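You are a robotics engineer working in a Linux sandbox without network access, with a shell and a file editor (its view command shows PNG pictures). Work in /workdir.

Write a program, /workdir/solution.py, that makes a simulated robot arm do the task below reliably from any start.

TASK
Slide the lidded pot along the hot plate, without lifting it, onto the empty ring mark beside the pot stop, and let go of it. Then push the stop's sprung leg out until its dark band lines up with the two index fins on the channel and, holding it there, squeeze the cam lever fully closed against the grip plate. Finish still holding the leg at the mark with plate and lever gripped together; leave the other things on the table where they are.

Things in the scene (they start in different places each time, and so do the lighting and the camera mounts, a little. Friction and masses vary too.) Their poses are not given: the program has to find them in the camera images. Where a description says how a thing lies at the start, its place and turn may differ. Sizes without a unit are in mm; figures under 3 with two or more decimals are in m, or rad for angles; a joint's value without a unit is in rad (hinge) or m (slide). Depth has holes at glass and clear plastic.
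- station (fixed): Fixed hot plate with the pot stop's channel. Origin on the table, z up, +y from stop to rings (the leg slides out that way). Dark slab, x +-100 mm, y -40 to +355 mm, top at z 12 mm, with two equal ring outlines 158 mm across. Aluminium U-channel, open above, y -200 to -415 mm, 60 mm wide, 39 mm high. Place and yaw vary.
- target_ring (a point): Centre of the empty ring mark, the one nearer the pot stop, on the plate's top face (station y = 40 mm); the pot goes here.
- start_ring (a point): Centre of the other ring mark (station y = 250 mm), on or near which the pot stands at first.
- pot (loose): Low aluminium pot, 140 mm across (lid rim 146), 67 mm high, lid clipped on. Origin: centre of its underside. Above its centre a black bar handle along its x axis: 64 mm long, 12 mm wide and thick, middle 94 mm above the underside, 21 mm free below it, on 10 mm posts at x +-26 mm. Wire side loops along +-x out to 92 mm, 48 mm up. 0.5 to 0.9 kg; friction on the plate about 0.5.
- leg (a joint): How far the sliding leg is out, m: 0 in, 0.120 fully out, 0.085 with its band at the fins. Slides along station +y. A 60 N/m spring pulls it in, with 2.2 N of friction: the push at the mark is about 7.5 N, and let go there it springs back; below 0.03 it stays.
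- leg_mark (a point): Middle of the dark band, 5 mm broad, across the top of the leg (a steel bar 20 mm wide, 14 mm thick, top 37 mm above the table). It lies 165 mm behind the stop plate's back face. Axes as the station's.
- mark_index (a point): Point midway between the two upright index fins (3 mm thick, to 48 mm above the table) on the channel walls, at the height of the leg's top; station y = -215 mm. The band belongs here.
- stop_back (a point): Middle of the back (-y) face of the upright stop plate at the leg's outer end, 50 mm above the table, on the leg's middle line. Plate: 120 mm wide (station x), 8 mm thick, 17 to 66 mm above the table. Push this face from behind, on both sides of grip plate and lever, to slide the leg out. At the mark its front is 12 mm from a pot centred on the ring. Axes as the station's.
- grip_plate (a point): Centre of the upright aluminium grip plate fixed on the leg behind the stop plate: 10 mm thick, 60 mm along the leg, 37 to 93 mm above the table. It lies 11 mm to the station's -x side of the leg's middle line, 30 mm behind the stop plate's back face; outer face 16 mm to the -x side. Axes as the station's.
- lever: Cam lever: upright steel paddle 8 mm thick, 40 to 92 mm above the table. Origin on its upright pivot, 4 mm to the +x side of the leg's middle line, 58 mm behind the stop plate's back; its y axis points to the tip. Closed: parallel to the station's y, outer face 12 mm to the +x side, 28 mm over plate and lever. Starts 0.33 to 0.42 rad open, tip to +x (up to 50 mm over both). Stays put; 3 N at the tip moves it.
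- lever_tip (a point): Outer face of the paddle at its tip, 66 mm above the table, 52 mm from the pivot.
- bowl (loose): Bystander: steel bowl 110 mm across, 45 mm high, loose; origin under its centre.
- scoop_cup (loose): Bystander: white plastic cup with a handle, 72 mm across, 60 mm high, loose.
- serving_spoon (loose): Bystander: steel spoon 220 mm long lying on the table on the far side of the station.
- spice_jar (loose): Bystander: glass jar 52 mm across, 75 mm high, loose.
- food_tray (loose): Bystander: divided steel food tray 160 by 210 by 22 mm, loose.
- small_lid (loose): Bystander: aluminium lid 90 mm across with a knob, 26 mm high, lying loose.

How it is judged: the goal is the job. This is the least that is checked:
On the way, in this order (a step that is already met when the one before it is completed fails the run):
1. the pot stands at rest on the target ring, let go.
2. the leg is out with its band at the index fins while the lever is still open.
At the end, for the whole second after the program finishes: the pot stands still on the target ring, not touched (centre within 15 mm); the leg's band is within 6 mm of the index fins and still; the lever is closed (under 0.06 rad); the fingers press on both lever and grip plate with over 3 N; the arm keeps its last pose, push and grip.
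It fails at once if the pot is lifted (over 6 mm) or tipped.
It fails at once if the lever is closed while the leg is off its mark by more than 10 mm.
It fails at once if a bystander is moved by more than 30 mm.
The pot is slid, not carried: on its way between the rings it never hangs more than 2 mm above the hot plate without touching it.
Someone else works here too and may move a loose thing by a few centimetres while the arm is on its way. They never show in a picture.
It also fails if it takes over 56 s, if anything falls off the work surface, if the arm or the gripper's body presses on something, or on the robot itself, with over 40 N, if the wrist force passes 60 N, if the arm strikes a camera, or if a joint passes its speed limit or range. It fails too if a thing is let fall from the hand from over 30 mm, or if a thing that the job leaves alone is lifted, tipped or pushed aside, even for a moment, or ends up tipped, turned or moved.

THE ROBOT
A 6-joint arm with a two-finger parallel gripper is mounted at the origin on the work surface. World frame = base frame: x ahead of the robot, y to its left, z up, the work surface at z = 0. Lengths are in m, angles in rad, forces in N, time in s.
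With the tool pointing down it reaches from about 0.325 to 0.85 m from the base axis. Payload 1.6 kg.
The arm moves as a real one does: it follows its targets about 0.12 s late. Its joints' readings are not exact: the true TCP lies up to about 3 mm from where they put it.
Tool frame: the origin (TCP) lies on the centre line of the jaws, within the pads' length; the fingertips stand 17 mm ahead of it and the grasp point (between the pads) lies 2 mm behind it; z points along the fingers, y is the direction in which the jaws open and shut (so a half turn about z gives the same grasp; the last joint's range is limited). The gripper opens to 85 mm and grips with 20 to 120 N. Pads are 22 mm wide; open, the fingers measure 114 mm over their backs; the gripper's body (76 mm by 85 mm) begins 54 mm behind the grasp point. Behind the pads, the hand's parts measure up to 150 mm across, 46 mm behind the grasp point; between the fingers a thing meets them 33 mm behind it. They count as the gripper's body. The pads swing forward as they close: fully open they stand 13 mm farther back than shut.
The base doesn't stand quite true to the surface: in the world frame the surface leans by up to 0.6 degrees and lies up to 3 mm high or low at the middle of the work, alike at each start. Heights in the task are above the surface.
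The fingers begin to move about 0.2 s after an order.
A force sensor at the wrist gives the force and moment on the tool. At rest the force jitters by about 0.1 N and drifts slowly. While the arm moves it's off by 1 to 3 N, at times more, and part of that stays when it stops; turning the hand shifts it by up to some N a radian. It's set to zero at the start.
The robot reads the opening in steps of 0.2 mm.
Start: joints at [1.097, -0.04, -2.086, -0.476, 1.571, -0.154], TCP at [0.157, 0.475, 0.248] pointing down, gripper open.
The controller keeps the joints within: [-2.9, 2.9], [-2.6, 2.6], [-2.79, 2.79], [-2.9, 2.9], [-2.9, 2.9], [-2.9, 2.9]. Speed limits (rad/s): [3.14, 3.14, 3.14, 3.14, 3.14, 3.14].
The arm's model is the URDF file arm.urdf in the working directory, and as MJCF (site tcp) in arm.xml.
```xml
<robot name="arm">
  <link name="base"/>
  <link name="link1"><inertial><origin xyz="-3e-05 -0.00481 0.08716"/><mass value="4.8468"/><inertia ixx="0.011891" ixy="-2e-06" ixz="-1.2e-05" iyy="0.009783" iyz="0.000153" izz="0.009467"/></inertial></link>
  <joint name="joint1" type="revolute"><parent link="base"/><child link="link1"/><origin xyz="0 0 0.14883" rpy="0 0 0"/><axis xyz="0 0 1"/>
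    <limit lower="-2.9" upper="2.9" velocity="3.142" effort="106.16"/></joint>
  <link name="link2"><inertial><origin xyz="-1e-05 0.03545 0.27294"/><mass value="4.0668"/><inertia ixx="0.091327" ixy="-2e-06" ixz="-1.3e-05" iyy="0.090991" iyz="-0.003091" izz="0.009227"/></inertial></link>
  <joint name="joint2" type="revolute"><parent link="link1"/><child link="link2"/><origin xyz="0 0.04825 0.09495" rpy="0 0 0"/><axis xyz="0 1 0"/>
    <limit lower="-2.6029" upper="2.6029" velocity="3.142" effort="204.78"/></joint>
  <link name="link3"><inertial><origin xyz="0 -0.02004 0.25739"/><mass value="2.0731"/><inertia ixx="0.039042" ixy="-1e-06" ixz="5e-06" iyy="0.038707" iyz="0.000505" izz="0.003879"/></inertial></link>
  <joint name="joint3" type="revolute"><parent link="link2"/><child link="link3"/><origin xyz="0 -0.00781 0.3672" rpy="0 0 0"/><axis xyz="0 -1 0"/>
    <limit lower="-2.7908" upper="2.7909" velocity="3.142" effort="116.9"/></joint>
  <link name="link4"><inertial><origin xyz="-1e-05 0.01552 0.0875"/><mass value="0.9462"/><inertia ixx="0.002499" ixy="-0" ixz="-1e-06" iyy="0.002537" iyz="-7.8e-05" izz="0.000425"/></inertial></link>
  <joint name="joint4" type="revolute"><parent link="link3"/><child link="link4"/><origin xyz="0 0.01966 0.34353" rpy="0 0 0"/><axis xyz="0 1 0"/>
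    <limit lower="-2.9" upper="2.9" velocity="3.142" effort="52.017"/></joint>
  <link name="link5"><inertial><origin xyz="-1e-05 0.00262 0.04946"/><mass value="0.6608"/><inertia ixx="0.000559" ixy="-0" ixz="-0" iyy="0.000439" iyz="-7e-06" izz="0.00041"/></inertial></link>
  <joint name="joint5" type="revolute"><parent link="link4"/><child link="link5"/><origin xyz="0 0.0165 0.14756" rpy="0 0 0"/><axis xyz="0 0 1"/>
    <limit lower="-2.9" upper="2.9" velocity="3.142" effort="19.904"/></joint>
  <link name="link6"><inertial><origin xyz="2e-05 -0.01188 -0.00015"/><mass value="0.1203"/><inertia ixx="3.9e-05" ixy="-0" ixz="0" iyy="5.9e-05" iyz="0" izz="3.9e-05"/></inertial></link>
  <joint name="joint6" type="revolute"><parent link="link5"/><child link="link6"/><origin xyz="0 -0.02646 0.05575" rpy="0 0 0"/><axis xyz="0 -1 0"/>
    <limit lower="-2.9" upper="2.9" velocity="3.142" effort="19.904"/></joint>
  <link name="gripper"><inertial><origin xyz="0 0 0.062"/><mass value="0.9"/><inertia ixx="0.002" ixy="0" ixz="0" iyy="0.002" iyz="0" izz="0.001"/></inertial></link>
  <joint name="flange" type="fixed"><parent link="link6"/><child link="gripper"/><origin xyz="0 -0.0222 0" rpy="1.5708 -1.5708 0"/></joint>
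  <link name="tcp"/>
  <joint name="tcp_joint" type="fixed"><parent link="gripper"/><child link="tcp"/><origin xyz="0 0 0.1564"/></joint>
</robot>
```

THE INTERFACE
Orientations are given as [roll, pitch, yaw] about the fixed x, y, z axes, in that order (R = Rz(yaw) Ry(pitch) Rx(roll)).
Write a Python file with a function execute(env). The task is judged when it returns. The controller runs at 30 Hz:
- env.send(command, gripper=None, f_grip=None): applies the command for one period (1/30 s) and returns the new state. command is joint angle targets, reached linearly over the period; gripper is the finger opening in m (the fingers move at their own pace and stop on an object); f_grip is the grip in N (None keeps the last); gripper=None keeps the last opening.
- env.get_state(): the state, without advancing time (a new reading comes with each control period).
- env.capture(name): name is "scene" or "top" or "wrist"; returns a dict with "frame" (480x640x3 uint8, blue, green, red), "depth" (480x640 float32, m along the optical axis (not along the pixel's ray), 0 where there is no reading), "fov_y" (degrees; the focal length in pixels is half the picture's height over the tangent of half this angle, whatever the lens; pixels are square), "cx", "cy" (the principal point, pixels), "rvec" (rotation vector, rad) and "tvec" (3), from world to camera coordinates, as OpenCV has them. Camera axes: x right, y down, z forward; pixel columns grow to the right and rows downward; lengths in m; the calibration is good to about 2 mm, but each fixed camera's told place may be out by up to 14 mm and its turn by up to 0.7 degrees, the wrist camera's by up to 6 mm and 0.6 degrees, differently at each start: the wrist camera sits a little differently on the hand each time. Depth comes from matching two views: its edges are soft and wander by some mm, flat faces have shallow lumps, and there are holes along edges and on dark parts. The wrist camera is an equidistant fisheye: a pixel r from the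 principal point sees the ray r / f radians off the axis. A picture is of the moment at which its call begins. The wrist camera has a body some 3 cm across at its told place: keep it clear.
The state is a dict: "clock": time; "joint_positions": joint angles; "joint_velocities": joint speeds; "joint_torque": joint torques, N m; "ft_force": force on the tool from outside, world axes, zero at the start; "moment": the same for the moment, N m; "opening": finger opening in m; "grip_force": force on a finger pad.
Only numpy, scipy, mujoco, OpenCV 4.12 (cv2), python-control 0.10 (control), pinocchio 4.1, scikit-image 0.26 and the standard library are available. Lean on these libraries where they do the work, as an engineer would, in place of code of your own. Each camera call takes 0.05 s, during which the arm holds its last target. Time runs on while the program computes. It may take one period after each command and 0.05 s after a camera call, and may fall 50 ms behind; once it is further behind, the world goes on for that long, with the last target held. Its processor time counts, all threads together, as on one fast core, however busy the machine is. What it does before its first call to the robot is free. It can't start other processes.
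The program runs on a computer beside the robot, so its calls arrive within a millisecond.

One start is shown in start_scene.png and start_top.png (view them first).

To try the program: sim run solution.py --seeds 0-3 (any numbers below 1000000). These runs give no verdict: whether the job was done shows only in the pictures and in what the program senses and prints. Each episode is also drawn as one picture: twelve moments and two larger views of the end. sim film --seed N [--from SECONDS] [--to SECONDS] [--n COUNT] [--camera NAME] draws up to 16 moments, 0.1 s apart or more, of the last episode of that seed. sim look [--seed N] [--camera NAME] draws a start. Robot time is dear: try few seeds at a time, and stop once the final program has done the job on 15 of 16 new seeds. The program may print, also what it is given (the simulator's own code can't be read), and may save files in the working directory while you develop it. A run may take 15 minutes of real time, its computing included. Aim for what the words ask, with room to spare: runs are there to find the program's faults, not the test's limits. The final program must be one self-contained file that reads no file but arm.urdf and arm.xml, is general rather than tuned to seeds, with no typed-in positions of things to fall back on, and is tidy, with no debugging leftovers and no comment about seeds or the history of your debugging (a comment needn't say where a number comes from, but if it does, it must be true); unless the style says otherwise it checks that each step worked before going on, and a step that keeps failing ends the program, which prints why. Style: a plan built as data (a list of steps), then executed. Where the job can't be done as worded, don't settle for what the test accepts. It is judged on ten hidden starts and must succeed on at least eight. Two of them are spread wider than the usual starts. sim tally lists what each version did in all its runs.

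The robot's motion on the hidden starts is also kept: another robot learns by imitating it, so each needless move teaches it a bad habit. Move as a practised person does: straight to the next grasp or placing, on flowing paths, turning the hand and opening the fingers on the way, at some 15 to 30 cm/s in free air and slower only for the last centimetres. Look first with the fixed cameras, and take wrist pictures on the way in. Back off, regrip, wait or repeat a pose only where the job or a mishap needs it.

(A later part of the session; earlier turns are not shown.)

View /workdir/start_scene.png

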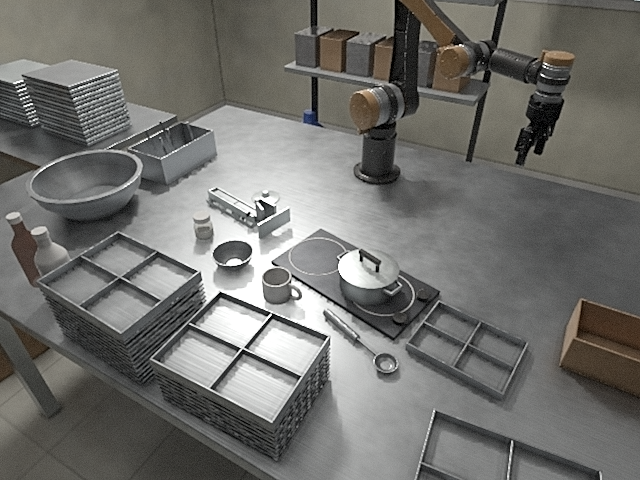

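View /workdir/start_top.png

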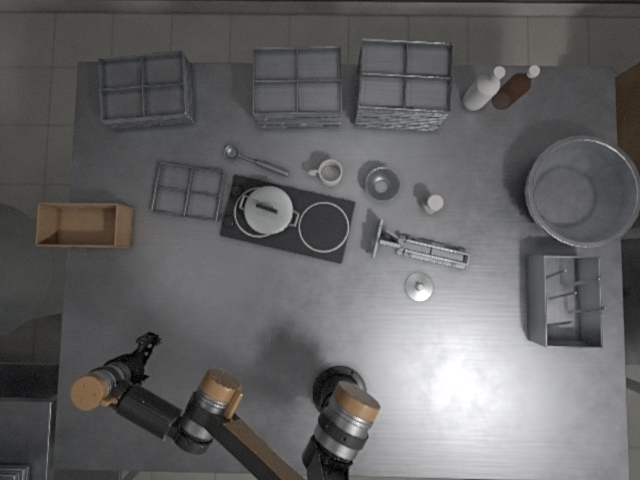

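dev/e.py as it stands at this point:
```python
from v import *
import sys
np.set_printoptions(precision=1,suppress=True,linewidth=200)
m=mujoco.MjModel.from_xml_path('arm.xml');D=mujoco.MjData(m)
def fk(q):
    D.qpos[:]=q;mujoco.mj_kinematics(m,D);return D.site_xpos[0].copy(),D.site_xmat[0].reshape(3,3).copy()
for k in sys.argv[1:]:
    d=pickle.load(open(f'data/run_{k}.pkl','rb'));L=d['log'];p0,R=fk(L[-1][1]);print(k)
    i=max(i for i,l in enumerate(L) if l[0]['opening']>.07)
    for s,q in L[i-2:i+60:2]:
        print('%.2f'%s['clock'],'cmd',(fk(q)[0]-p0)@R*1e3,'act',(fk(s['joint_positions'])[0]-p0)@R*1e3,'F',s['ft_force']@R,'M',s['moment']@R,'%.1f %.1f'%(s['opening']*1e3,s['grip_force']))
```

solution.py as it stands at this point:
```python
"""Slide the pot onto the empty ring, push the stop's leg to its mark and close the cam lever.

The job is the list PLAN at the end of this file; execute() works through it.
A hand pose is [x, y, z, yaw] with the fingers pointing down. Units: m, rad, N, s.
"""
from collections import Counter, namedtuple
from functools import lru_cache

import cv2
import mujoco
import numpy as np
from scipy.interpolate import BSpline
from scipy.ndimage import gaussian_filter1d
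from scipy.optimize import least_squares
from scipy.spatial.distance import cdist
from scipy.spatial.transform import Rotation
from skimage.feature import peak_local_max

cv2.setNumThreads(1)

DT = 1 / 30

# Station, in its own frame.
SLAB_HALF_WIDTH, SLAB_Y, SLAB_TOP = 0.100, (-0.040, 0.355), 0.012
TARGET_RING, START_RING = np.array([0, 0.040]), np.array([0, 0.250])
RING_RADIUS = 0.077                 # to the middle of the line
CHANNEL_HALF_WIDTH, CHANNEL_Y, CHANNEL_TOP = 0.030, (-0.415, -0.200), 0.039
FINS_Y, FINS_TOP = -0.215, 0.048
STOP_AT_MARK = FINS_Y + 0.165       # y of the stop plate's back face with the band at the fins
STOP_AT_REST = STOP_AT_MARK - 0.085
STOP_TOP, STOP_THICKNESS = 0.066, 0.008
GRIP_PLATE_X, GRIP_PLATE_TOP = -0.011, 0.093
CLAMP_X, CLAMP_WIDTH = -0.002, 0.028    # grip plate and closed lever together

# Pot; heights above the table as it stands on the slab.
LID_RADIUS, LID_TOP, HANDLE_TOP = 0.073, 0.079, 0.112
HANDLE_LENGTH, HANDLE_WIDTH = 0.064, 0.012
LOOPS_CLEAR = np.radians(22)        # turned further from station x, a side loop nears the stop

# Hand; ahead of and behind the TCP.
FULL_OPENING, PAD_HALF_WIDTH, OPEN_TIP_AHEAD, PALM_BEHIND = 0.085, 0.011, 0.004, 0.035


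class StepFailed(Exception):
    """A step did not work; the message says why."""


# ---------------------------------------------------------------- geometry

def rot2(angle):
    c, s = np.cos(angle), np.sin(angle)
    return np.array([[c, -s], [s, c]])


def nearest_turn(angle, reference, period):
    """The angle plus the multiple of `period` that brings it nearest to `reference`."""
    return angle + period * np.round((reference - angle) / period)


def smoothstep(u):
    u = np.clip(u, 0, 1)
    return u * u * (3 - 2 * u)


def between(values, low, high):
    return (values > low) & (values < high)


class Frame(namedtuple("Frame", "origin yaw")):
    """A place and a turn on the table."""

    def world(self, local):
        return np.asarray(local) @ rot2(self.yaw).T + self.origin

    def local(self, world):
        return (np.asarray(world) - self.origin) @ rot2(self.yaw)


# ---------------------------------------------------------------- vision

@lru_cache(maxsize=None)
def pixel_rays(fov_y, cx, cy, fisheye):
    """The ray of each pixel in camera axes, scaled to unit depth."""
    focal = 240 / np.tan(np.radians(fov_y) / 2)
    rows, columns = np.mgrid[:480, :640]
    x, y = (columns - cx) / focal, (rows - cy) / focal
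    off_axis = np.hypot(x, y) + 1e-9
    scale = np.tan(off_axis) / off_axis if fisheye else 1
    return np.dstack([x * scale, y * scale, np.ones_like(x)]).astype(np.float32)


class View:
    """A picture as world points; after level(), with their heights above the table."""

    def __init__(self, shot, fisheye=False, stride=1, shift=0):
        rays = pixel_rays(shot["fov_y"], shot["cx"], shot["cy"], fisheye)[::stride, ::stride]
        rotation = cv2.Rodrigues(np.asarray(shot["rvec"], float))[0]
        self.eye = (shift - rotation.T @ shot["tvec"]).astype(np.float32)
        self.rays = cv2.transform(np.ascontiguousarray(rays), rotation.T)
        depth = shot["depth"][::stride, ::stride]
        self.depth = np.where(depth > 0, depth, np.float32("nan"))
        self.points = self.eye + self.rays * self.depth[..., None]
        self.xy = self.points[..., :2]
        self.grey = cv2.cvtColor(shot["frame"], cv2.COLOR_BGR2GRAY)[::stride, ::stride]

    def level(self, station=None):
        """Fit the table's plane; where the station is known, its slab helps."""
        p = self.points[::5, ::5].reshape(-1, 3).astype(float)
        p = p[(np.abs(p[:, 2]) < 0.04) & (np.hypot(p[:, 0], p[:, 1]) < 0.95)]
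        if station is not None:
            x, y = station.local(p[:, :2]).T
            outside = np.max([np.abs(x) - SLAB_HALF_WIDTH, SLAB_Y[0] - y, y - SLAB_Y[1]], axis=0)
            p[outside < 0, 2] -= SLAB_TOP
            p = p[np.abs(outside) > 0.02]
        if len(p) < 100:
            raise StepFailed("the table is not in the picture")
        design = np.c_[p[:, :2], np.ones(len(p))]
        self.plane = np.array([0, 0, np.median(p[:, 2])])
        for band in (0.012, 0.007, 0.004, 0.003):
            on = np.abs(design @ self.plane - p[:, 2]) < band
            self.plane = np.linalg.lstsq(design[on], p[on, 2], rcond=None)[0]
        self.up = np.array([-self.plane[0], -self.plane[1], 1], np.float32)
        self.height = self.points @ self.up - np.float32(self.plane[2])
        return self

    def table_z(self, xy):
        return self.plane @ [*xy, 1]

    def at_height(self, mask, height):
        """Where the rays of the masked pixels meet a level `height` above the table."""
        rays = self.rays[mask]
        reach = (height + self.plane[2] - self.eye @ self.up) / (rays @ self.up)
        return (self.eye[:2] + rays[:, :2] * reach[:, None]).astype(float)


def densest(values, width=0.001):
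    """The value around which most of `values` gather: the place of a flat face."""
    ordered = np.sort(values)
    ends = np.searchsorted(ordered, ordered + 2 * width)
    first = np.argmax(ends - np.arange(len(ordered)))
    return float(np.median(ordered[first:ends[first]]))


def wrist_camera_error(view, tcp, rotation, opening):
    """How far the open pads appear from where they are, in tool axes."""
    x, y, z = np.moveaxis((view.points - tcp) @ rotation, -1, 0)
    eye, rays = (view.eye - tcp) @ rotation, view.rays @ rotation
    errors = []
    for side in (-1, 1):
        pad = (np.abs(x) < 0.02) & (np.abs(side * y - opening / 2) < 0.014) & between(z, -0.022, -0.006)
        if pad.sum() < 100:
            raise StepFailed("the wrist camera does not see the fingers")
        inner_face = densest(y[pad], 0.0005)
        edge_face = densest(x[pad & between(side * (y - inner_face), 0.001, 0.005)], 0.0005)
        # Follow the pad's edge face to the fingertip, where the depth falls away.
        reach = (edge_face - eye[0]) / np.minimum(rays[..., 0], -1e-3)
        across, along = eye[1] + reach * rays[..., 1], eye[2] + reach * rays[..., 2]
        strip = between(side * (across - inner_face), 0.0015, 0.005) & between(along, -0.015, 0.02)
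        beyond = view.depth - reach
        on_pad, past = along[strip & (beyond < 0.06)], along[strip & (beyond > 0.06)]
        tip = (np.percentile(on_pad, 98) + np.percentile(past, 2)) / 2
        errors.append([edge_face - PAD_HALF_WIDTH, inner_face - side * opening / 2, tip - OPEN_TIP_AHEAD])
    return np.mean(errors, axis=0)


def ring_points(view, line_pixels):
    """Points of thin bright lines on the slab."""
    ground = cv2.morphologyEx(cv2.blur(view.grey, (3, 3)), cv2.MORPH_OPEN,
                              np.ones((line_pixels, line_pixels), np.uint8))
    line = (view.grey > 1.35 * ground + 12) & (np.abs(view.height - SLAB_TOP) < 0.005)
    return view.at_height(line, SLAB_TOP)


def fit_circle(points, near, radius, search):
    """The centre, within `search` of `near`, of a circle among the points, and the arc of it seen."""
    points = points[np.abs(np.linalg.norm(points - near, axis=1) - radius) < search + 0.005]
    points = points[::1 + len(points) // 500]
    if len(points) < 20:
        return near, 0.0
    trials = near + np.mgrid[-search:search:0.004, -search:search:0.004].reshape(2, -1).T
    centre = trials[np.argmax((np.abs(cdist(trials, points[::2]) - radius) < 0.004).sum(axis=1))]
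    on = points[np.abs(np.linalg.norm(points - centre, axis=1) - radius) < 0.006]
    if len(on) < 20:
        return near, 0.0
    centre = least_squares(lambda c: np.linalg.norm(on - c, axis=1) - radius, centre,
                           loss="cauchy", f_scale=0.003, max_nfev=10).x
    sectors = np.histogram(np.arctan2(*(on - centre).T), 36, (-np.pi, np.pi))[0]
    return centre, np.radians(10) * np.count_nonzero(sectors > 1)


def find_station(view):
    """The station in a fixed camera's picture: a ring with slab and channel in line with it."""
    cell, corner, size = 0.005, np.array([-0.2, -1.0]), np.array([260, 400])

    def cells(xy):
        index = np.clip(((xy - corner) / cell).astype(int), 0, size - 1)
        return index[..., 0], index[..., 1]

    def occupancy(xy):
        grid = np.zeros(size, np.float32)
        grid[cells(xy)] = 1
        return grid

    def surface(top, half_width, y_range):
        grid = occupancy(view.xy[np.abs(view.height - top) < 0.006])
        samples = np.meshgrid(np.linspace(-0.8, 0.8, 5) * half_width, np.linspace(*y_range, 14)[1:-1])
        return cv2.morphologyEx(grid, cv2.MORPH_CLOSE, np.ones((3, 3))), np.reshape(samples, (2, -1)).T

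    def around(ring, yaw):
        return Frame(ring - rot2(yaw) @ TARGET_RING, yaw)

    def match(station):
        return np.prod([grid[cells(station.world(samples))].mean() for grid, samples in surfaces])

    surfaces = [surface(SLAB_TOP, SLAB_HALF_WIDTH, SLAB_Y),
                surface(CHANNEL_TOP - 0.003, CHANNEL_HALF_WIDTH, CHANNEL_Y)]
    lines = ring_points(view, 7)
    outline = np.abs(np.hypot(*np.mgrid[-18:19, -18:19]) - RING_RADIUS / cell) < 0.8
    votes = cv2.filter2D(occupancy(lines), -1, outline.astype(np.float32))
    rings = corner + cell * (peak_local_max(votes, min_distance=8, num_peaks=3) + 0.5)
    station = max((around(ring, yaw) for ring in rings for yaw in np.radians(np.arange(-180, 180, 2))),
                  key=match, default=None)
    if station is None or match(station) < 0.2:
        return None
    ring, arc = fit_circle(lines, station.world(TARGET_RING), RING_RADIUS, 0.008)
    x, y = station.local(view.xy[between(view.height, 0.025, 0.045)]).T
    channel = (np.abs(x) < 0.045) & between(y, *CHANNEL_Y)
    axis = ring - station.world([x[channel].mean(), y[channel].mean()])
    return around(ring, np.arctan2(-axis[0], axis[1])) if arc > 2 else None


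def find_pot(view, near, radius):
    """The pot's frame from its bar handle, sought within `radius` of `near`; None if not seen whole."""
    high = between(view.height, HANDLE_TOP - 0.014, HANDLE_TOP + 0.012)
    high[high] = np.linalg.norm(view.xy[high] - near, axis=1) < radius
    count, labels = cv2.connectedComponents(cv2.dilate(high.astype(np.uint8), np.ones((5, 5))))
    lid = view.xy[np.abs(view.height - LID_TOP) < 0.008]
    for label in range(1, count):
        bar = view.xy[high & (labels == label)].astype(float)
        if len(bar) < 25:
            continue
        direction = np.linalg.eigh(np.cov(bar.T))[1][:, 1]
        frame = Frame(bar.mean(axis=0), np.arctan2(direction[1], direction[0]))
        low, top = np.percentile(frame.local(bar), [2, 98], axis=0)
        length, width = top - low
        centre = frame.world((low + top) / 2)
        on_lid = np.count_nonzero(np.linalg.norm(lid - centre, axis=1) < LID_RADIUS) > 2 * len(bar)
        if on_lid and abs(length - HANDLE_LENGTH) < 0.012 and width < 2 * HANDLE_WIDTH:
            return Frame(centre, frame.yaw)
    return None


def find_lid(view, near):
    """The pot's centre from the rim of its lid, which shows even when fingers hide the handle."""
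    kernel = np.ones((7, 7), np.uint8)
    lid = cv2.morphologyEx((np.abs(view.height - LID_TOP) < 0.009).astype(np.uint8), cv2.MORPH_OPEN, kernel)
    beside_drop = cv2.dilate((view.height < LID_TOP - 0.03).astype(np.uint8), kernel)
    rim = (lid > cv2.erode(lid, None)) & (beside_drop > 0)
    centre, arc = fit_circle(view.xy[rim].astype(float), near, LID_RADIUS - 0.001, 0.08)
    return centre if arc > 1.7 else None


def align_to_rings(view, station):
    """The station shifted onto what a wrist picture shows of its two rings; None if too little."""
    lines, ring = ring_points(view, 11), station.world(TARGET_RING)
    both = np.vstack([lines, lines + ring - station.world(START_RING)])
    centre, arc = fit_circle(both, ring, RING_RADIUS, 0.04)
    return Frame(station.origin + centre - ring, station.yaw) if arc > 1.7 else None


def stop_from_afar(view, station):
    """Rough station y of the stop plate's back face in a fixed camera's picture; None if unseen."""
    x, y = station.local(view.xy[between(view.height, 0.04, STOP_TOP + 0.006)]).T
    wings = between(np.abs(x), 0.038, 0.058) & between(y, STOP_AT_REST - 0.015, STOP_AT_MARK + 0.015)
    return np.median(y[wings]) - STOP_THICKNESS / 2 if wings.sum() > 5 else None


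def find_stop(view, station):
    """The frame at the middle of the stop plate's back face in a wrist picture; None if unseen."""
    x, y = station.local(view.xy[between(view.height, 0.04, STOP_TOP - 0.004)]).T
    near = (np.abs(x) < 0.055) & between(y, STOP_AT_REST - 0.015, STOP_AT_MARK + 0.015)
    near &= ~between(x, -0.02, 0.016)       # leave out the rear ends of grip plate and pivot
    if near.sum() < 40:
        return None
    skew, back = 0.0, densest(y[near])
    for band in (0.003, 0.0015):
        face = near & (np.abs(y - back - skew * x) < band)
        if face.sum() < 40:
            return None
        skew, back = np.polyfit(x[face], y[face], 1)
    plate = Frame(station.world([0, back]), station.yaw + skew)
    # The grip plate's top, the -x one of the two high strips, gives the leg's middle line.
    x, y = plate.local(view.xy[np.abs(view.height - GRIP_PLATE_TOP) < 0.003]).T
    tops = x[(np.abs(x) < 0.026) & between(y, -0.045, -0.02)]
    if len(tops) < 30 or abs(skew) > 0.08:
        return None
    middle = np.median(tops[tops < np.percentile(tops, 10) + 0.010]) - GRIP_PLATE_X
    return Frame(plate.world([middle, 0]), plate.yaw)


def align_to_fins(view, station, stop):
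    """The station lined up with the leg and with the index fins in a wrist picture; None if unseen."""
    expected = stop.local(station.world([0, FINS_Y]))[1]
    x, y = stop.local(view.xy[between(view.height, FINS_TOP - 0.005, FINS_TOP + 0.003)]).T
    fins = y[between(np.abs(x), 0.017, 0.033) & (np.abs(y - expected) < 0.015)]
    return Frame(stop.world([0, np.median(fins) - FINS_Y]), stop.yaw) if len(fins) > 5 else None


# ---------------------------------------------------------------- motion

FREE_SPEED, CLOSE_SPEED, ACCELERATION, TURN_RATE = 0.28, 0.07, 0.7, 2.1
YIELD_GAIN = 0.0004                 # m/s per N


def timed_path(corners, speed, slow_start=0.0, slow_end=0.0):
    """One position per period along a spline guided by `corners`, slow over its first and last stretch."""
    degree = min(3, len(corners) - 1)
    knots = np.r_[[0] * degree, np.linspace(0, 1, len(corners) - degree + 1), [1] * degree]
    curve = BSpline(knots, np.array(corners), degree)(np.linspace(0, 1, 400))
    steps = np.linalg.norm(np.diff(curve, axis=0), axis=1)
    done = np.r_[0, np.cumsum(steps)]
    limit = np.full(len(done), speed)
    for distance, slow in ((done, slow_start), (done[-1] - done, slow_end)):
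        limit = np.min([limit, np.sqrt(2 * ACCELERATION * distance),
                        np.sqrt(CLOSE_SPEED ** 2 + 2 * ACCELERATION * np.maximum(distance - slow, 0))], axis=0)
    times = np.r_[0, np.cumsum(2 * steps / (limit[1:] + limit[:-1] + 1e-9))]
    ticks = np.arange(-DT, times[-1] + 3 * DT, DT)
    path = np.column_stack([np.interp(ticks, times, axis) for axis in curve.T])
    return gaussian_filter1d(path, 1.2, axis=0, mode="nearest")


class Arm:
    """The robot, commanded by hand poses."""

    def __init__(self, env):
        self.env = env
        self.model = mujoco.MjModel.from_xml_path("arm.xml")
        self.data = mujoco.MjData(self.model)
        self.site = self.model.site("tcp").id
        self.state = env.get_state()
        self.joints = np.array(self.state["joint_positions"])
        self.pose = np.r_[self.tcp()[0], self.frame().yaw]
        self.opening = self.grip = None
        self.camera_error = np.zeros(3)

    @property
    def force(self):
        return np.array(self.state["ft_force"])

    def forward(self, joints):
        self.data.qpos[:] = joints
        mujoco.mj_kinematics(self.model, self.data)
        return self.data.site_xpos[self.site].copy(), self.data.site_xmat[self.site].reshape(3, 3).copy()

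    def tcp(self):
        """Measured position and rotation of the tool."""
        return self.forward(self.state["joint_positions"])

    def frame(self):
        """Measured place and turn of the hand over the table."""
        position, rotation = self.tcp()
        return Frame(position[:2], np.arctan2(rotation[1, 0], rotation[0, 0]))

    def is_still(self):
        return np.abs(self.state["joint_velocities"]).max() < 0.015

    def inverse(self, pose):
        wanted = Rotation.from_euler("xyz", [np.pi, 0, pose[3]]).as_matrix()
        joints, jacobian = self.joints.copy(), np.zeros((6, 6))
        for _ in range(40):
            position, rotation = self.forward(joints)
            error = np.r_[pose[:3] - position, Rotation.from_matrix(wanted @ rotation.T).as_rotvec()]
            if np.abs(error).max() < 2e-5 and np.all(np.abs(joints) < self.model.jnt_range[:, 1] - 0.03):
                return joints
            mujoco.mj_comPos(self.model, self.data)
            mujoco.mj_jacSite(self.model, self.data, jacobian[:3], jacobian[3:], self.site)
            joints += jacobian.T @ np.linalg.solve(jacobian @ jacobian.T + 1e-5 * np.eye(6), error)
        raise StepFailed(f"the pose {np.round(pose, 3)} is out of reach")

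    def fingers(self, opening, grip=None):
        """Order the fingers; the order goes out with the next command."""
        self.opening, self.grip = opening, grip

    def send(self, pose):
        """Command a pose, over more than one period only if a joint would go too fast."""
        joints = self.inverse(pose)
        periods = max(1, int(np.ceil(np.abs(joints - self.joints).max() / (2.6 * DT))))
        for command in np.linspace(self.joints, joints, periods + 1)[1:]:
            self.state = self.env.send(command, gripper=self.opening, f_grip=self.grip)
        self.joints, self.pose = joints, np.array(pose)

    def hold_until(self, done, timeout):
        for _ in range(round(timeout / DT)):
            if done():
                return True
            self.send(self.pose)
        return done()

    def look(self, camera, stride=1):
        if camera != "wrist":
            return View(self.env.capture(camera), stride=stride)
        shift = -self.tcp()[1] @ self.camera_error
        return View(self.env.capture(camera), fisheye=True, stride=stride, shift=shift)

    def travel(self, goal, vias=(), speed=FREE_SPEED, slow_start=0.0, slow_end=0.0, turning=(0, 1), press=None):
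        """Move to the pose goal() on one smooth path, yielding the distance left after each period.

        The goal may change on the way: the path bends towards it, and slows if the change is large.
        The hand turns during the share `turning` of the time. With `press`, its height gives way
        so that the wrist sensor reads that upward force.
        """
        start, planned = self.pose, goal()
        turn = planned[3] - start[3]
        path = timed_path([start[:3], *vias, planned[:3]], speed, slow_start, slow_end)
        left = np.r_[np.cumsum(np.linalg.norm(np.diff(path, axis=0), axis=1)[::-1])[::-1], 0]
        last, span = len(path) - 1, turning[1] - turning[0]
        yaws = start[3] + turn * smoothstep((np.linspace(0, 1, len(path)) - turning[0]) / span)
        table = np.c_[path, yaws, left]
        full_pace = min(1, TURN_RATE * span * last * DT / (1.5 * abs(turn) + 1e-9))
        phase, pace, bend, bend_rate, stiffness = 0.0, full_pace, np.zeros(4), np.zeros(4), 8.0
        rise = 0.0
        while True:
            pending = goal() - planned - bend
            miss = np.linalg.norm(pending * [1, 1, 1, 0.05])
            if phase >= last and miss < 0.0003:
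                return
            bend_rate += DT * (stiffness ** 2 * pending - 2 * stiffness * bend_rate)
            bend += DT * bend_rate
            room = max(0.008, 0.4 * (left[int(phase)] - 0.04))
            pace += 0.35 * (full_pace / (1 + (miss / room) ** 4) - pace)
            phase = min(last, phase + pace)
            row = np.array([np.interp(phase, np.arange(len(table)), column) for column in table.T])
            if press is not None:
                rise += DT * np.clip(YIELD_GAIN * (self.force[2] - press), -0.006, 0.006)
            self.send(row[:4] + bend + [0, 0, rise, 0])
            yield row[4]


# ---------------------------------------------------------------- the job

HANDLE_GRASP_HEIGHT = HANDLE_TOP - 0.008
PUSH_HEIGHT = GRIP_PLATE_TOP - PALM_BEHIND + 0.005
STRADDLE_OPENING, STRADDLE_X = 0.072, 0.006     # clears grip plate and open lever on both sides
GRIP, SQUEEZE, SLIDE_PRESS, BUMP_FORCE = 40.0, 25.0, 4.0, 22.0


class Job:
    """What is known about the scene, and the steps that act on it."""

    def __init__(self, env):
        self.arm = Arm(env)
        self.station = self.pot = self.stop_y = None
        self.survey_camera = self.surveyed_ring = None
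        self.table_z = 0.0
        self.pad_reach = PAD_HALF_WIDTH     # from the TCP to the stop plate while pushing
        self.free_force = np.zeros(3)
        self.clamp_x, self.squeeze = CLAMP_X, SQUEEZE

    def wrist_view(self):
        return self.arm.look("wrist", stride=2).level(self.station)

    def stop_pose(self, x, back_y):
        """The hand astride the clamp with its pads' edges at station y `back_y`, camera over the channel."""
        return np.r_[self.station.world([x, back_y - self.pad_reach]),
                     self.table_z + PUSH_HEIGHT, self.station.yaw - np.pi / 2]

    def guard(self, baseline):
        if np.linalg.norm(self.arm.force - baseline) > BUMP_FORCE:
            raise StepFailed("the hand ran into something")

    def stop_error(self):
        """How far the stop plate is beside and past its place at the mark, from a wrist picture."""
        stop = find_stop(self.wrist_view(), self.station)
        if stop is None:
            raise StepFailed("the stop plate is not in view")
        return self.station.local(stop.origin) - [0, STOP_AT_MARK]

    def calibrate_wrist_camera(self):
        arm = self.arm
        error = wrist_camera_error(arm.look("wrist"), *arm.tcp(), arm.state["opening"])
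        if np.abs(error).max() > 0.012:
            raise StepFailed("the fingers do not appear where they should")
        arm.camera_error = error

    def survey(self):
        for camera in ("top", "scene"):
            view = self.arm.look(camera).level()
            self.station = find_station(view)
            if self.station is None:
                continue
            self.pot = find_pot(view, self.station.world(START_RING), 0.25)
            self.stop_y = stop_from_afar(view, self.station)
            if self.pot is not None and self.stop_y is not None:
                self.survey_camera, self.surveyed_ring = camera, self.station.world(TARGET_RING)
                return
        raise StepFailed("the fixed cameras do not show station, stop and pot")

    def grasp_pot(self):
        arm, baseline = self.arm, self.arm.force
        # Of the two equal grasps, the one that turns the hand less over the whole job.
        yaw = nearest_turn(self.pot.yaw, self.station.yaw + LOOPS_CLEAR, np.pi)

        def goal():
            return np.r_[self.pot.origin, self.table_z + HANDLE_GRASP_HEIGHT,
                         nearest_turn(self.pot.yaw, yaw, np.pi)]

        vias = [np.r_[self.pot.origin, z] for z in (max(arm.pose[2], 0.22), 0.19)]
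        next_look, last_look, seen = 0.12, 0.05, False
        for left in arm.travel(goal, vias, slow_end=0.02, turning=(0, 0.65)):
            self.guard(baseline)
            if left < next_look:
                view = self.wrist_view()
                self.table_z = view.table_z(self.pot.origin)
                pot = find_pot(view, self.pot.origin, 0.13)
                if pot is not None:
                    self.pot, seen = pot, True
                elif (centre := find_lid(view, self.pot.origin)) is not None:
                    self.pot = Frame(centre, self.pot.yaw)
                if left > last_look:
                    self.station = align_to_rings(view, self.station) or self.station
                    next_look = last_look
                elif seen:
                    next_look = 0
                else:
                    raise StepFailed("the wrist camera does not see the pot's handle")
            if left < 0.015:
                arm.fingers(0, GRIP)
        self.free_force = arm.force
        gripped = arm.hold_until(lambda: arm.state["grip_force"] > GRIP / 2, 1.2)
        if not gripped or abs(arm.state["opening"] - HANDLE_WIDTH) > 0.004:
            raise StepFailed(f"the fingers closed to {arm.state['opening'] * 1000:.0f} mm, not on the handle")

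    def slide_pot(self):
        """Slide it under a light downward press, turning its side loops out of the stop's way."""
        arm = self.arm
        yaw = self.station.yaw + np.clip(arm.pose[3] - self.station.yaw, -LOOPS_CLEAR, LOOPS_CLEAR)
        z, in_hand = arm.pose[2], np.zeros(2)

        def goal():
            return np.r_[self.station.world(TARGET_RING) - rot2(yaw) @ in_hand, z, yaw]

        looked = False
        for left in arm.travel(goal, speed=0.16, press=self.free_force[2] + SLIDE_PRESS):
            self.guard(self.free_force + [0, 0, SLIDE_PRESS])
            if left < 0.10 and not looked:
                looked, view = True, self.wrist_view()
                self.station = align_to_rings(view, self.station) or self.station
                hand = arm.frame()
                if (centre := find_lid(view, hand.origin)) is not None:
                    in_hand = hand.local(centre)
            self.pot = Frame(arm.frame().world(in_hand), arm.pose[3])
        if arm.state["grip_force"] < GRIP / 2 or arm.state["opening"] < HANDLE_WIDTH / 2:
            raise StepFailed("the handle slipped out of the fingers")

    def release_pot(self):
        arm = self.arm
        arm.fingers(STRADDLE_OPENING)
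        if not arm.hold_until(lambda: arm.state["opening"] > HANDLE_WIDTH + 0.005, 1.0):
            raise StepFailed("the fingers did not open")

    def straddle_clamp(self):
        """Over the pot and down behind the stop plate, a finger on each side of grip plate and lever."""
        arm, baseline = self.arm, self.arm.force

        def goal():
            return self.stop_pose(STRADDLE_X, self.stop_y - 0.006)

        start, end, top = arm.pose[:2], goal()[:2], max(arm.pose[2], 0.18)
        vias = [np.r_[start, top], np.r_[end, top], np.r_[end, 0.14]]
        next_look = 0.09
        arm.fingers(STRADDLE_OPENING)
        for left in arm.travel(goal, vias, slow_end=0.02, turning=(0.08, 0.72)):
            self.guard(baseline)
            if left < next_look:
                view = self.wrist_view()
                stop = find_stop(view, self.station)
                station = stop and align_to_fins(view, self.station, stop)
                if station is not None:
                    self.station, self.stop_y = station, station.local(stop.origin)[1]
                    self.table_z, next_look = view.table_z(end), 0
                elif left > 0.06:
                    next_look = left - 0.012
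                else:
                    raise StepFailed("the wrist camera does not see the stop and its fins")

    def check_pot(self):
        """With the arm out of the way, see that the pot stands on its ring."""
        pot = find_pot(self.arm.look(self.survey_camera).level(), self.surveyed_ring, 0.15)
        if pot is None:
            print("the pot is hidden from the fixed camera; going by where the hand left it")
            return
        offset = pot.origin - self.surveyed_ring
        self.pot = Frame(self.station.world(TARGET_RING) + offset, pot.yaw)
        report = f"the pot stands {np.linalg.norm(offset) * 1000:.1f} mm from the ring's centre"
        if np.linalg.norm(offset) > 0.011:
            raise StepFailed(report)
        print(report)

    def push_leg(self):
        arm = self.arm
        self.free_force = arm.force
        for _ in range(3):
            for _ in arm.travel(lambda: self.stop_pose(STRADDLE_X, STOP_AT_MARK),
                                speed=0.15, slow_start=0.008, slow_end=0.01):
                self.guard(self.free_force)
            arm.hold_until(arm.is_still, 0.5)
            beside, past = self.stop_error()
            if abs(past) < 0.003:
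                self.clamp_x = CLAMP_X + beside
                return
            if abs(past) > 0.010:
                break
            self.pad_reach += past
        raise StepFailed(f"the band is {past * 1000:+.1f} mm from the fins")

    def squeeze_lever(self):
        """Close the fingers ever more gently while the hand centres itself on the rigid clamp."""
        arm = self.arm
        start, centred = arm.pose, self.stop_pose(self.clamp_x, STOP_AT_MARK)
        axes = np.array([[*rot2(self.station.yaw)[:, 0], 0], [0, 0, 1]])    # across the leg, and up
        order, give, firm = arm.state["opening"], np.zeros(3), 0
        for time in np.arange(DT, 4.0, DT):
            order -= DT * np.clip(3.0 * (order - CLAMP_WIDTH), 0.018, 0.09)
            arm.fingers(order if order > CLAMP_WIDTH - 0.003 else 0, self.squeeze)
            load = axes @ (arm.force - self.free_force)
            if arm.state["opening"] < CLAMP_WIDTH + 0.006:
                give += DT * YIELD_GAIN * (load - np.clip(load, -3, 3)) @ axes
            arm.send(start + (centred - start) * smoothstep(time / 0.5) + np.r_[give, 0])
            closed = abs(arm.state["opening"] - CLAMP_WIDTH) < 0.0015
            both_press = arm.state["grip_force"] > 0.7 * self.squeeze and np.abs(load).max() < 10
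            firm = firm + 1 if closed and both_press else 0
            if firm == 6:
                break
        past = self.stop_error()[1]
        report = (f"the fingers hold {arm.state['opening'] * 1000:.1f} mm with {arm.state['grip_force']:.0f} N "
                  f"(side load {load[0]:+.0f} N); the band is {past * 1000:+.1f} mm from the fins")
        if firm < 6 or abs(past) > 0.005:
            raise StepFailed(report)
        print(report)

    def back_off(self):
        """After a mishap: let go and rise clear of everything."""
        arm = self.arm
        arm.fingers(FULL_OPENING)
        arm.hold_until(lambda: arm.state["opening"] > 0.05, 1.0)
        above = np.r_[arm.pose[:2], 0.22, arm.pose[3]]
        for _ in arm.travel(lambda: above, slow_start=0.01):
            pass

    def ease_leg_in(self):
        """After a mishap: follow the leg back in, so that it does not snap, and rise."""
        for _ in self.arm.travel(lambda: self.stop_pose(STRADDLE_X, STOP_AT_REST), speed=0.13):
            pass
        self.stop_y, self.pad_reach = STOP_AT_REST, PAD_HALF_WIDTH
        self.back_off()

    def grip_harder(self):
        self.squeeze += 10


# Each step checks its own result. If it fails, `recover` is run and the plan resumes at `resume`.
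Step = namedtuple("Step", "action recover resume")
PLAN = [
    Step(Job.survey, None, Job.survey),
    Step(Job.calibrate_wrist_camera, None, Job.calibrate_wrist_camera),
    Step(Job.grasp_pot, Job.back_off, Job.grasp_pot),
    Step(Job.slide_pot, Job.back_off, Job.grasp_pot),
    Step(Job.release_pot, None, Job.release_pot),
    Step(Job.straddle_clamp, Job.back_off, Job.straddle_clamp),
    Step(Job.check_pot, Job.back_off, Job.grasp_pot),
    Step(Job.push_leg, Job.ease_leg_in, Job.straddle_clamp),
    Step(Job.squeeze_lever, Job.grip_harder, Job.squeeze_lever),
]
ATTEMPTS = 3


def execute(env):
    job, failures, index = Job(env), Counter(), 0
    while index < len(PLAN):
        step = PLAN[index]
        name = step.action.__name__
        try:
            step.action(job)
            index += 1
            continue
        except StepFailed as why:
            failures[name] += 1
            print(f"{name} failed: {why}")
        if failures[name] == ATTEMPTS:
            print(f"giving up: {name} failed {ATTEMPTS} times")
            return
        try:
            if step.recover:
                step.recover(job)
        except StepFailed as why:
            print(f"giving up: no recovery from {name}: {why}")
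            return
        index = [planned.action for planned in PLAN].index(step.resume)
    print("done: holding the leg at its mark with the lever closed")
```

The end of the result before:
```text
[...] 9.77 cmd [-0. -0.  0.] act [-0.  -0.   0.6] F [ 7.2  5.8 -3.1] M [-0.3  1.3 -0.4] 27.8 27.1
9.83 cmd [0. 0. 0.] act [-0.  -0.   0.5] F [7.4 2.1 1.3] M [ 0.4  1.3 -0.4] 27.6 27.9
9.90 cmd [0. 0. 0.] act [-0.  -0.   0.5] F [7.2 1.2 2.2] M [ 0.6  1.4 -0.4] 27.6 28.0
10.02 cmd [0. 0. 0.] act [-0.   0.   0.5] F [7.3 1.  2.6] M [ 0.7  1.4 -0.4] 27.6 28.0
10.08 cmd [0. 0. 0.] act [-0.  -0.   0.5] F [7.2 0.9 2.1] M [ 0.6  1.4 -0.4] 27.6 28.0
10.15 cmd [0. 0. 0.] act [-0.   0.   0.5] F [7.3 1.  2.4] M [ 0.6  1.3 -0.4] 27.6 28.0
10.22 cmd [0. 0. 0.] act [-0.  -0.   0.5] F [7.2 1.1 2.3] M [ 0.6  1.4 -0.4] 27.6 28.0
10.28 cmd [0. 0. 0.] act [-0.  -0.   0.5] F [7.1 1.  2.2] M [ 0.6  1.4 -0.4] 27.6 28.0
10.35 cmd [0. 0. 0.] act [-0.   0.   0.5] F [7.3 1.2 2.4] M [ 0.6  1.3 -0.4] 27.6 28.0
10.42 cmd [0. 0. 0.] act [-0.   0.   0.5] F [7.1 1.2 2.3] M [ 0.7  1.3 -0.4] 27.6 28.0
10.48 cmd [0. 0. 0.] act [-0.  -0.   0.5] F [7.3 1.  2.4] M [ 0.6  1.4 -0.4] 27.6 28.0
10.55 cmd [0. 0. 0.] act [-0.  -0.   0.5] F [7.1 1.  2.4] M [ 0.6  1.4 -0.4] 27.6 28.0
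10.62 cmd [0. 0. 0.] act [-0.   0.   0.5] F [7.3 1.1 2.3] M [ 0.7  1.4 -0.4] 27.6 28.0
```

```bash
cd /workdir; python3 - <<'E'
s=open('solution.py').read()
def R(a,b):
    global s
    assert s.count(a)==1,a
    s=s.replace(a,b)
R('''            if arm.state["opening"] < CLAMP_WIDTH + 0.006:
                give += DT * YIELD_GAIN * (load - np.clip(load, -3, 3)) @ axes
            arm.send(start + (centred - start) * smoothstep(time / 0.5) + np.r_[give, 0])
            closed = abs(arm.state["opening"] - CLAMP_WIDTH) < 0.0015
''','''            closed = abs(arm.state["opening"] - CLAMP_WIDTH) < 0.0015
            if closed:      # the clamp now fixes the hand's place: yield to it
                trim += DT * 2 * YIELD_GAIN * (load - np.clip(load, -3, 3)) @ axes
            else:           # keep friction and the lever from holding the hand off centre
                trim += DT * 5.0 * (wanted(time - ARM_LAG)[:3] - arm.tcp()[0])
            trim = np.clip(trim, -0.006, 0.006)
            arm.send(wanted(time) + np.r_[trim, 0])
''')
R('''        order, give, firm =''','''
        def wanted(time):
            return start + (centred - start) * smoothstep(time / 0.35)

        order, trim, firm =''')
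R("0.072, 0.006 ","0.076, 0.003 ")
R("DT = 1 / 30","DT, ARM_LAG = 1 / 30, 0.12")
open('solution.py','w').write(s)
E
sed -i 's/L\[i-2:i+60:2\]/L[i-2:i+42:3]/' dev/e.py
cat solution.py dev/wrap.py > dev/run.py; sim run dev/run.py --seeds 0,1,3,4,5 | tee dev/out| grep -v '  \. '; grep None dev/out; python3 dev/e.py $(awk '/ log /{print $2}' dev/out)
```

```text
seed 0: ran (11.42 s)
  peaks (forces smoothed over 0.04 s; joint_speed as a share of its limit): {'wrist_N': 20.7, 'joint_speed': 0.39}
  printed:
    the pot stands 2.2 mm from the ring's centre
    the fingers hold 27.6 mm with 27 N (side load +8 N); the band is +0.4 mm from the fins
    done: holding the leg at its mark with the lever closed
    log 4265
seed 1: ran (11.92 s)
  peaks (forces smoothed over 0.04 s; joint_speed as a share of its limit): {'wrist_N': 20.02, 'joint_speed': 0.55}
  printed:
    the pot stands 1.9 mm from the ring's centre
    the fingers hold 27.4 mm with 26 N (side load +3 N); the band is -0.5 mm from the fins
    done: holding the leg at its mark with the lever closed
    log 7004
seed 3: ran (11.78 s)
  peaks (forces smoothed over 0.04 s; joint_speed as a share of its limit): {'wrist_N': 15.67, 'joint_speed': 0.42}
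  printed:
    the pot stands 1.1 mm from the ring's centre
    the fingers hold 27.4 mm with 35 N (side load -2 N); the band is +0.1 mm from the fins
    done: holding the leg at its mark with the lever closed
    log 4465
seed 4: ran (12.15 s)
  peaks (forces smoothed over 0.04 s; joint_speed as a share of its limit): {'wrist_N': 22.18, 'joint_speed': 0.53}
  printed:
    the pot stands 4.0 mm from the ring's centre
    the fingers hold 27.4 mm with 32 N (side load -1 N); the band is +0.2 mm from the fins
    done: holding the leg at its mark with the lever closed
    log 5510
seed 5: ran (12.78 s)
  peaks (forces smoothed over 0.04 s; joint_speed as a share of its limit): {'wrist_N': 31.14, 'joint_speed': 0.33}
  printed:
    the pot stands 0.3 mm from the ring's centre
    the fingers hold 27.4 mm with 39 N (side load -7 N); the band is +0.5 mm from the fins
    done: holding the leg at its mark with the lever closed
    log 4942
seed 0 drawn, picture: /workdir/pics/film_20_0.png
seed 1 drawn, picture: /workdir/pics/film_20_1.png
seed 3 drawn, picture: /workdir/pics/film_20_3.png
seed 4 drawn, picture: /workdir/pics/film_20_4.png
seed 5 drawn, picture: /workdir/pics/film_20_5.png
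5 run
      . find_pot None
4265
7.97 cmd [-0.2 -2.7 -1.1] act [ 2.8 -6.5 -1.3] F [10.5 -7.2  0.4] M [1.2 1.4 0.4] 76.0 3.6
8.07 cmd [-0.6  0.2 -0.9] act [ 2.  -5.  -1.7] F [10.1 -6.3 -2.8] M [1.2 1.4 0.4] 67.7 3.7
8.17 cmd [-0.7  1.6 -0.6] act [ 1.6 -4.2 -2.7] F [ 10.4 -19.6   5.1] M [3.2 1.5 0.4] 58.6 10.1
8.27 cmd [-0.6  3.5  0.5] act [ 1.6 -5.  -4.4] F [ 10.2 -17.8  -1.6] M [3.1 1.5 0.4] 50.5 9.1
8.37 cmd [-0.6  5.4  2.1] act [ 1.5 -3.7 -4.3] F [ 11.3 -13.1  -7.3] M [2.5 1.5 0.4] 44.2 7.4
8.47 cmd [-0.7  5.9  3.5] act [ 1.5 -1.1 -3. ] F [ 10.9 -10.3  -8.8] M [2.  1.4 0.3] 39.9 6.4
8.57 cmd [-0.6  5.3  3.8] act [ 1.4  1.6 -0.2] F [10.5 -7.5 -8.2] M [1.5 1.4 0.3] 36.7 5.4
8.67 cmd [-0.4  4.   3.2] act [1.3 1.8 0.5] F [10.7 -7.6 -7.4] M [1.5 1.4 0.3] 34.4 5.3
8.77 cmd [-0.3  2.8  2.3] act [1.3 1.3 0.5] F [10.4 -8.3 -4.9] M [1.5 1.4 0.3] 32.5 5.4
8.87 cmd [-0.1  1.8  1.5] act [1.3 0.4 0.3] F [10.6 -8.7 -3.3] M [1.7 1.5 0.2] 30.8 5.8
8.97 cmd [0.  1.3 1. ] act [ 1.3 -0.4  0.1] F [ 10.9 -12.   -1. ] M [2.2 1.5 0.2] 28.9 7.2
9.07 cmd [0.  0.5 1. ] act [ 1.2 -0.8 -0. ] F [10.2 -5.3 -6. ] M [1.5 1.4 0.3] 27.6 25.4
9.17 cmd [-0.   0.4  0.5] act [ 1.2 -0.8  0. ] F [ 10.6   1.4 -11.5] M [0.4 1.4 0.3] 27.6 28.2
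9.27 cmd [-0.   0.4  0. ] act [ 1.2 -0.8 -0. ] F [ 9.9 -5.2 -2.7] M [1.7 1.3 0.3] 27.6 26.6
9.37 cmd [0.  0.1 0. ] act [ 1.2 -0.8 -0. ] F [ 9.8 -7.7  1.1] M [2.2 1.2 0.3] 27.6 26.3
7004
8.60 cmd [-1.9 -3.3 -3.6] act [-0.4 -4.7 -2.2] F [ 5.3 -3.3  5.9] M [0.6 1.4 0.4] 76.0 3.7
8.70 cmd [-2.2 -1.1 -3.4] act [-0.5 -4.6 -4.5] F [ 6.1 -6.   0.4] M [1.3 1.4 0.4] 67.7 3.8
8.80 cmd [-2.4  0.5 -2.3] act [-1.  -3.6 -5.3] F [ 5.7 -5.1 -2.7] M [1.2 1.3 0.4] 58.6 3.7
8.90 cmd [-2.2  2.  -0.9] act [-2.1 -4.6 -6.3] F [  5.8 -17.5   1.4] M [3.2 1.5 0.5] 50.5 9.5
9.00 cmd [-1.6  4.1  1.1] act [-2.3 -5.3 -7.1] F [  2.8 -14.5  -3.3] M [2.8 0.9 0.3] 44.4 7.8
9.10 cmd [-0.8  5.6  3.1] act [-2.3 -1.9 -4.8] F [ 2.9 -6.7 -8.6] M [1.6 0.8 0.2] 39.9 4.9
9.20 cmd [-0.2  5.3  3.3] act [-1.5  1.4 -1.4] F [ 0.9 -4.4 -6.5] M [1.  0.5 0.1] 36.7 3.4
9.30 cmd [-0.1  4.2  2.4] act [-1.1  1.8 -0.5] F [ 1.2 -4.8 -5.9] M [1.1 0.6 0.2] 34.4 3.5
9.40 cmd [0.  2.9 1.4] act [-1.   1.5 -0.6] F [ 1.  -6.2 -2.5] M [1.3 0.6 0.2] 32.5 3.9
9.50 cmd [0.  2.  0.4] act [-0.9  0.7 -0.8] F [ 2.6 -8.6  0.8] M [1.7 0.9 0.2] 30.8 5.9
9.60 cmd [-0.   1.4 -0.2] act [-0.9 -0.1 -1.1] F [  3.9 -12.3   4.1] M [2.3 1.2 0.3] 28.9 7.9
9.70 cmd [-0.   0.4  0. ] act [-0.9 -0.6 -1.3] F [ 1.2 -6.3 -2.3] M [1.3 0.7 0.3] 27.4 23.9
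9.80 cmd [-0.   0.1  0. ] act [-0.5 -0.6 -1.3] F [ 1.1 -2.6 -1.2] M [1.  0.6 0.2] 27.4 25.3
9.90 cmd [0. 0. 0.] act [-0.3 -0.6 -1.3] F [ 1.1 -1.1 -1.3] M [0.9 0.5 0.2] 27.4 25.8
10.05 cmd [0. 0. 0.] act [ 0.  -0.6 -1.2] F [ 0.8  0.4 -4.1] M [0.7 0.4 0.1] 27.4 26.7
4465
8.10 cmd [-0.5 -3.7 -2.1] act [ 1.3 -6.  -0.8] F [ 8.1 -5.1  5.2] M [ 1.1  1.4 -0.2] 76.0 3.7
8.20 cmd [-0.9 -1.5 -2.1] act [ 1.  -3.8 -1.6] F [ 8.4  4.1 -4.9] M [-0.8  1.3 -0.3] 67.7 3.7
8.30 cmd [-0.9 -0.8 -1.9] act [ 0.4 -2.  -1.9] F [ 7.4 -0.3 -3. ] M [ 0.2  1.3 -0.4] 58.6 8.8
8.40 cmd [-0.9 -0.3 -1.3] act [ 0.4 -2.1 -2.8] F [ 7.1 -0.6 -6.1] M [ 0.2  1.1 -0.3] 50.5 7.5
8.50 cmd [-0.8  0.1 -0.5] act [ 0.4 -1.9 -2.8] F [ 8.1  0.1 -6.7] M [ 0.   1.3 -0.2] 44.2 7.2
8.60 cmd [-0.7  0.4  0.3] act [ 0.3 -1.6 -2.8] F [ 7.9  0.2 -6.2] M [ 0.   1.3 -0.2] 39.9 7.0
8.70 cmd [-0.5  0.7  1.1] act [ 0.3 -1.6 -2.5] F [ 7.7  0.1 -7.4] M [ 0.1  1.3 -0.1] 36.7 5.8
8.80 cmd [-0.4  0.9  1.7] act [ 0.3 -1.6 -2.1] F [ 6.7 -0.7 -7.8] M [ 0.2  1.1 -0.1] 34.4 5.1
8.90 cmd [-0.2  1.1  2. ] act [ 0.3 -1.5 -1.6] F [ 6.2 -1.9 -7.2] M [ 0.4  1.  -0. ] 32.5 4.7
9.00 cmd [-0.1  1.3  2.2] act [ 0.3 -1.3 -1.1] F [ 5.9 -2.9 -6.5] M [ 0.6  0.9 -0. ] 30.6 4.6
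9.10 cmd [0.  1.3 2. ] act [ 0.3 -1.1 -0.9] F [ 5.3 -3.1 -5.7] M [ 0.6  0.9 -0. ] 28.9 4.6
9.20 cmd [0.  1.3 1.7] act [ 0.3 -0.9 -0.8] F [  4.2   5.1 -14.5] M [-0.5  0.7 -0.1] 27.6 25.0
9.30 cmd [-0.   1.4  0.8] act [ 0.3 -0.9 -0.8] F [  4.5   3.4 -11.5] M [-0.1  0.8 -0.1] 27.6 24.6
9.40 cmd [0.  1.3 0.4] act [ 0.3 -0.8 -0.9] F [ 7.1 -9.5  2.2] M [ 2.4  1.3 -0.1] 27.4 27.5
9.50 cmd [-0.   0.6  0.5] act [ 0.3 -0.8 -0.9] F [  7.6 -12.6   3.9] M [ 3.   1.5 -0.1] 27.4 29.1
5510
8.43 cmd [ 0.  -2.4 -1.1] act [ 2.8 -6.1 -1.6] F [ 6.  -8.9  0.2] M [1.4 1.3 0.4] 76.0 3.7
8.53 cmd [-0.4  0.3 -0.8] act [ 2.1 -4.8 -1.9] F [ 6.4 -7.6 -3. ] M [1.4 1.3 0.4] 67.7 3.7
8.63 cmd [-0.5  1.6 -0.6] act [ 1.6 -3.  -2.1] F [  5.6 -22.9   7.2] M [3.6 1.3 0.4] 58.6 11.8
8.73 cmd [-0.5  3.   0.1] act [ 1.6 -4.3 -4. ] F [  5.  -21.4   1.2] M [3.5 1.2 0.4] 50.5 9.7
8.83 cmd [-0.4  4.8  1.6] act [ 1.6 -3.9 -4.6] F [  5.3 -17.5  -5.9] M [3.1 1.3 0.4] 44.4 8.3
8.93 cmd [-0.4  5.8  3.1] act [ 1.5 -2.4 -4. ] F [  5.9 -14.5  -8.4] M [2.5 1.3 0.3] 39.9 7.1
9.03 cmd [-0.5  5.8  4.3] act [ 1.5 -0.8 -2.8] F [  6.1 -11.4 -10.4] M [2.  1.3 0.3] 36.7 6.0
9.13 cmd [-0.4  5.3  4.5] act [1.4 1.7 0.1] F [  6.2  -8.4 -10.3] M [1.5 1.2 0.3] 34.4 5.4
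9.23 cmd [-0.2  4.1  3.6] act [1.4 1.8 0.7] F [  5.7 -10.5  -9.2] M [1.8 1.2 0.3] 32.5 6.0
9.33 cmd [-0.1  2.9  2.6] act [1.4 1.  0.5] F [  4.7 -14.3  -2.4] M [2.3 1.1 0.2] 30.8 7.7
9.43 cmd [0.  2.1 2. ] act [1.4 0.2 0.3] F [  3.9 -16.4   1.1] M [2.8 1.1 0.2] 28.9 9.2
9.53 cmd [-0.  1.  2.] act [ 1.4 -0.4  0.1] F [ 4.4 -9.  -5.1] M [1.8 1.  0.2] 27.4 25.0
9.63 cmd [-0.   0.9  1.6] act [ 1.4 -0.4  0.2] F [  5.3   3.3 -14.8] M [-0.1  1.2  0.2] 27.4 29.5
9.73 cmd [-0.   1.1  0.4] act [ 1.4 -0.4  0.2] F [  5.9   2.  -13.4] M [0.3 1.2 0.2] 27.4 29.6
9.83 cmd [0. 1. 0.] act [ 1.4 -0.3  0.1] F [  5.3 -12.5   3.3] M [2.9 1.1 0.2] 27.4 25.8
4942
8.57 cmd [-0.6 -2.9 -1.5] act [ 0.9 -4.9  0.1] F [ 8.3 -6.5  4.4] M [ 1.1  1.4 -0.2] 76.0 3.6
8.67 cmd [-0.8 -0.6 -1.7] act [ 0.6 -2.8 -0.6] F [ 8.3  2.  -5. ] M [-0.8  1.3 -0.3] 67.7 3.6
8.77 cmd [-0.9  0.2 -1.5] act [ 0.3 -1.2 -1.6] F [ 8.2  2.2 -7. ] M [-0.7  1.3 -0.6] 58.8 9.3
8.87 cmd [-0.9  0.7 -0.9] act [ 0.1 -0.5 -1.9] F [ 8.4  2.  -8. ] M [-0.5  1.3 -0.4] 50.5 7.4
8.97 cmd [-0.8  0.9 -0.3] act [ 0.1 -0.  -1.7] F [ 8.5  2.  -7.6] M [-0.5  1.3 -0.3] 44.2 6.6
9.07 cmd [-0.6  0.9  0.2] act [ 0.1  0.2 -1.5] F [ 8.4  2.6 -6.3] M [-0.6  1.3 -0.3] 39.9 6.4
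9.17 cmd [-0.5  0.8  0.7] act [ 0.   0.3 -1.5] F [ 7.9  2.5 -6.1] M [-0.5  1.3 -0.2] 36.7 5.9
9.27 cmd [-0.4  0.7  1.1] act [ 0.   0.1 -1.3] F [ 7.3  1.  -6.3] M [-0.3  1.2 -0.1] 34.4 5.1
9.37 cmd [-0.2  0.8  1.4] act [ 0.1 -0.  -0.9] F [ 6.8  0.4 -6.4] M [-0.2  1.1 -0.1] 32.5 4.7
9.47 cmd [-0.1  0.8  1.5] act [ 0.  -0.1 -0.7] F [ 6.4  0.3 -5.8] M [-0.2  1.1 -0.1] 30.6 4.7
9.57 cmd [0.  0.9 1.5] act [ 0.  -0.  -0.5] F [ 6.4  1.3 -6.1] M [-0.3  1.  -0.1] 28.9 5.3
9.67 cmd [-0.   1.5  0.4] act [ 0.   0.3 -0.4] F [  6.4  19.9 -26. ] M [-3.4  0.9 -0.5] 27.8 24.1
9.77 cmd [ 0.   2.3 -0.7] act [-0.   0.5 -0.7] F [ 8.4 -7.2  3.4] M [ 1.8  1.4 -0.5] 27.6 28.8
9.87 cmd [-0.   1.5 -0.2] act [-0.   0.7 -0.7] F [  8.  -19.7  14. ] M [ 4.1  1.5 -0.5] 27.4 30.9
9.97 cmd [-0.   0.1  0.7] act [-0.   0.6 -0.7] F [  8.1 -16.5  12.9] M [ 3.6  1.4 -0.5] 27.4 31.6
```

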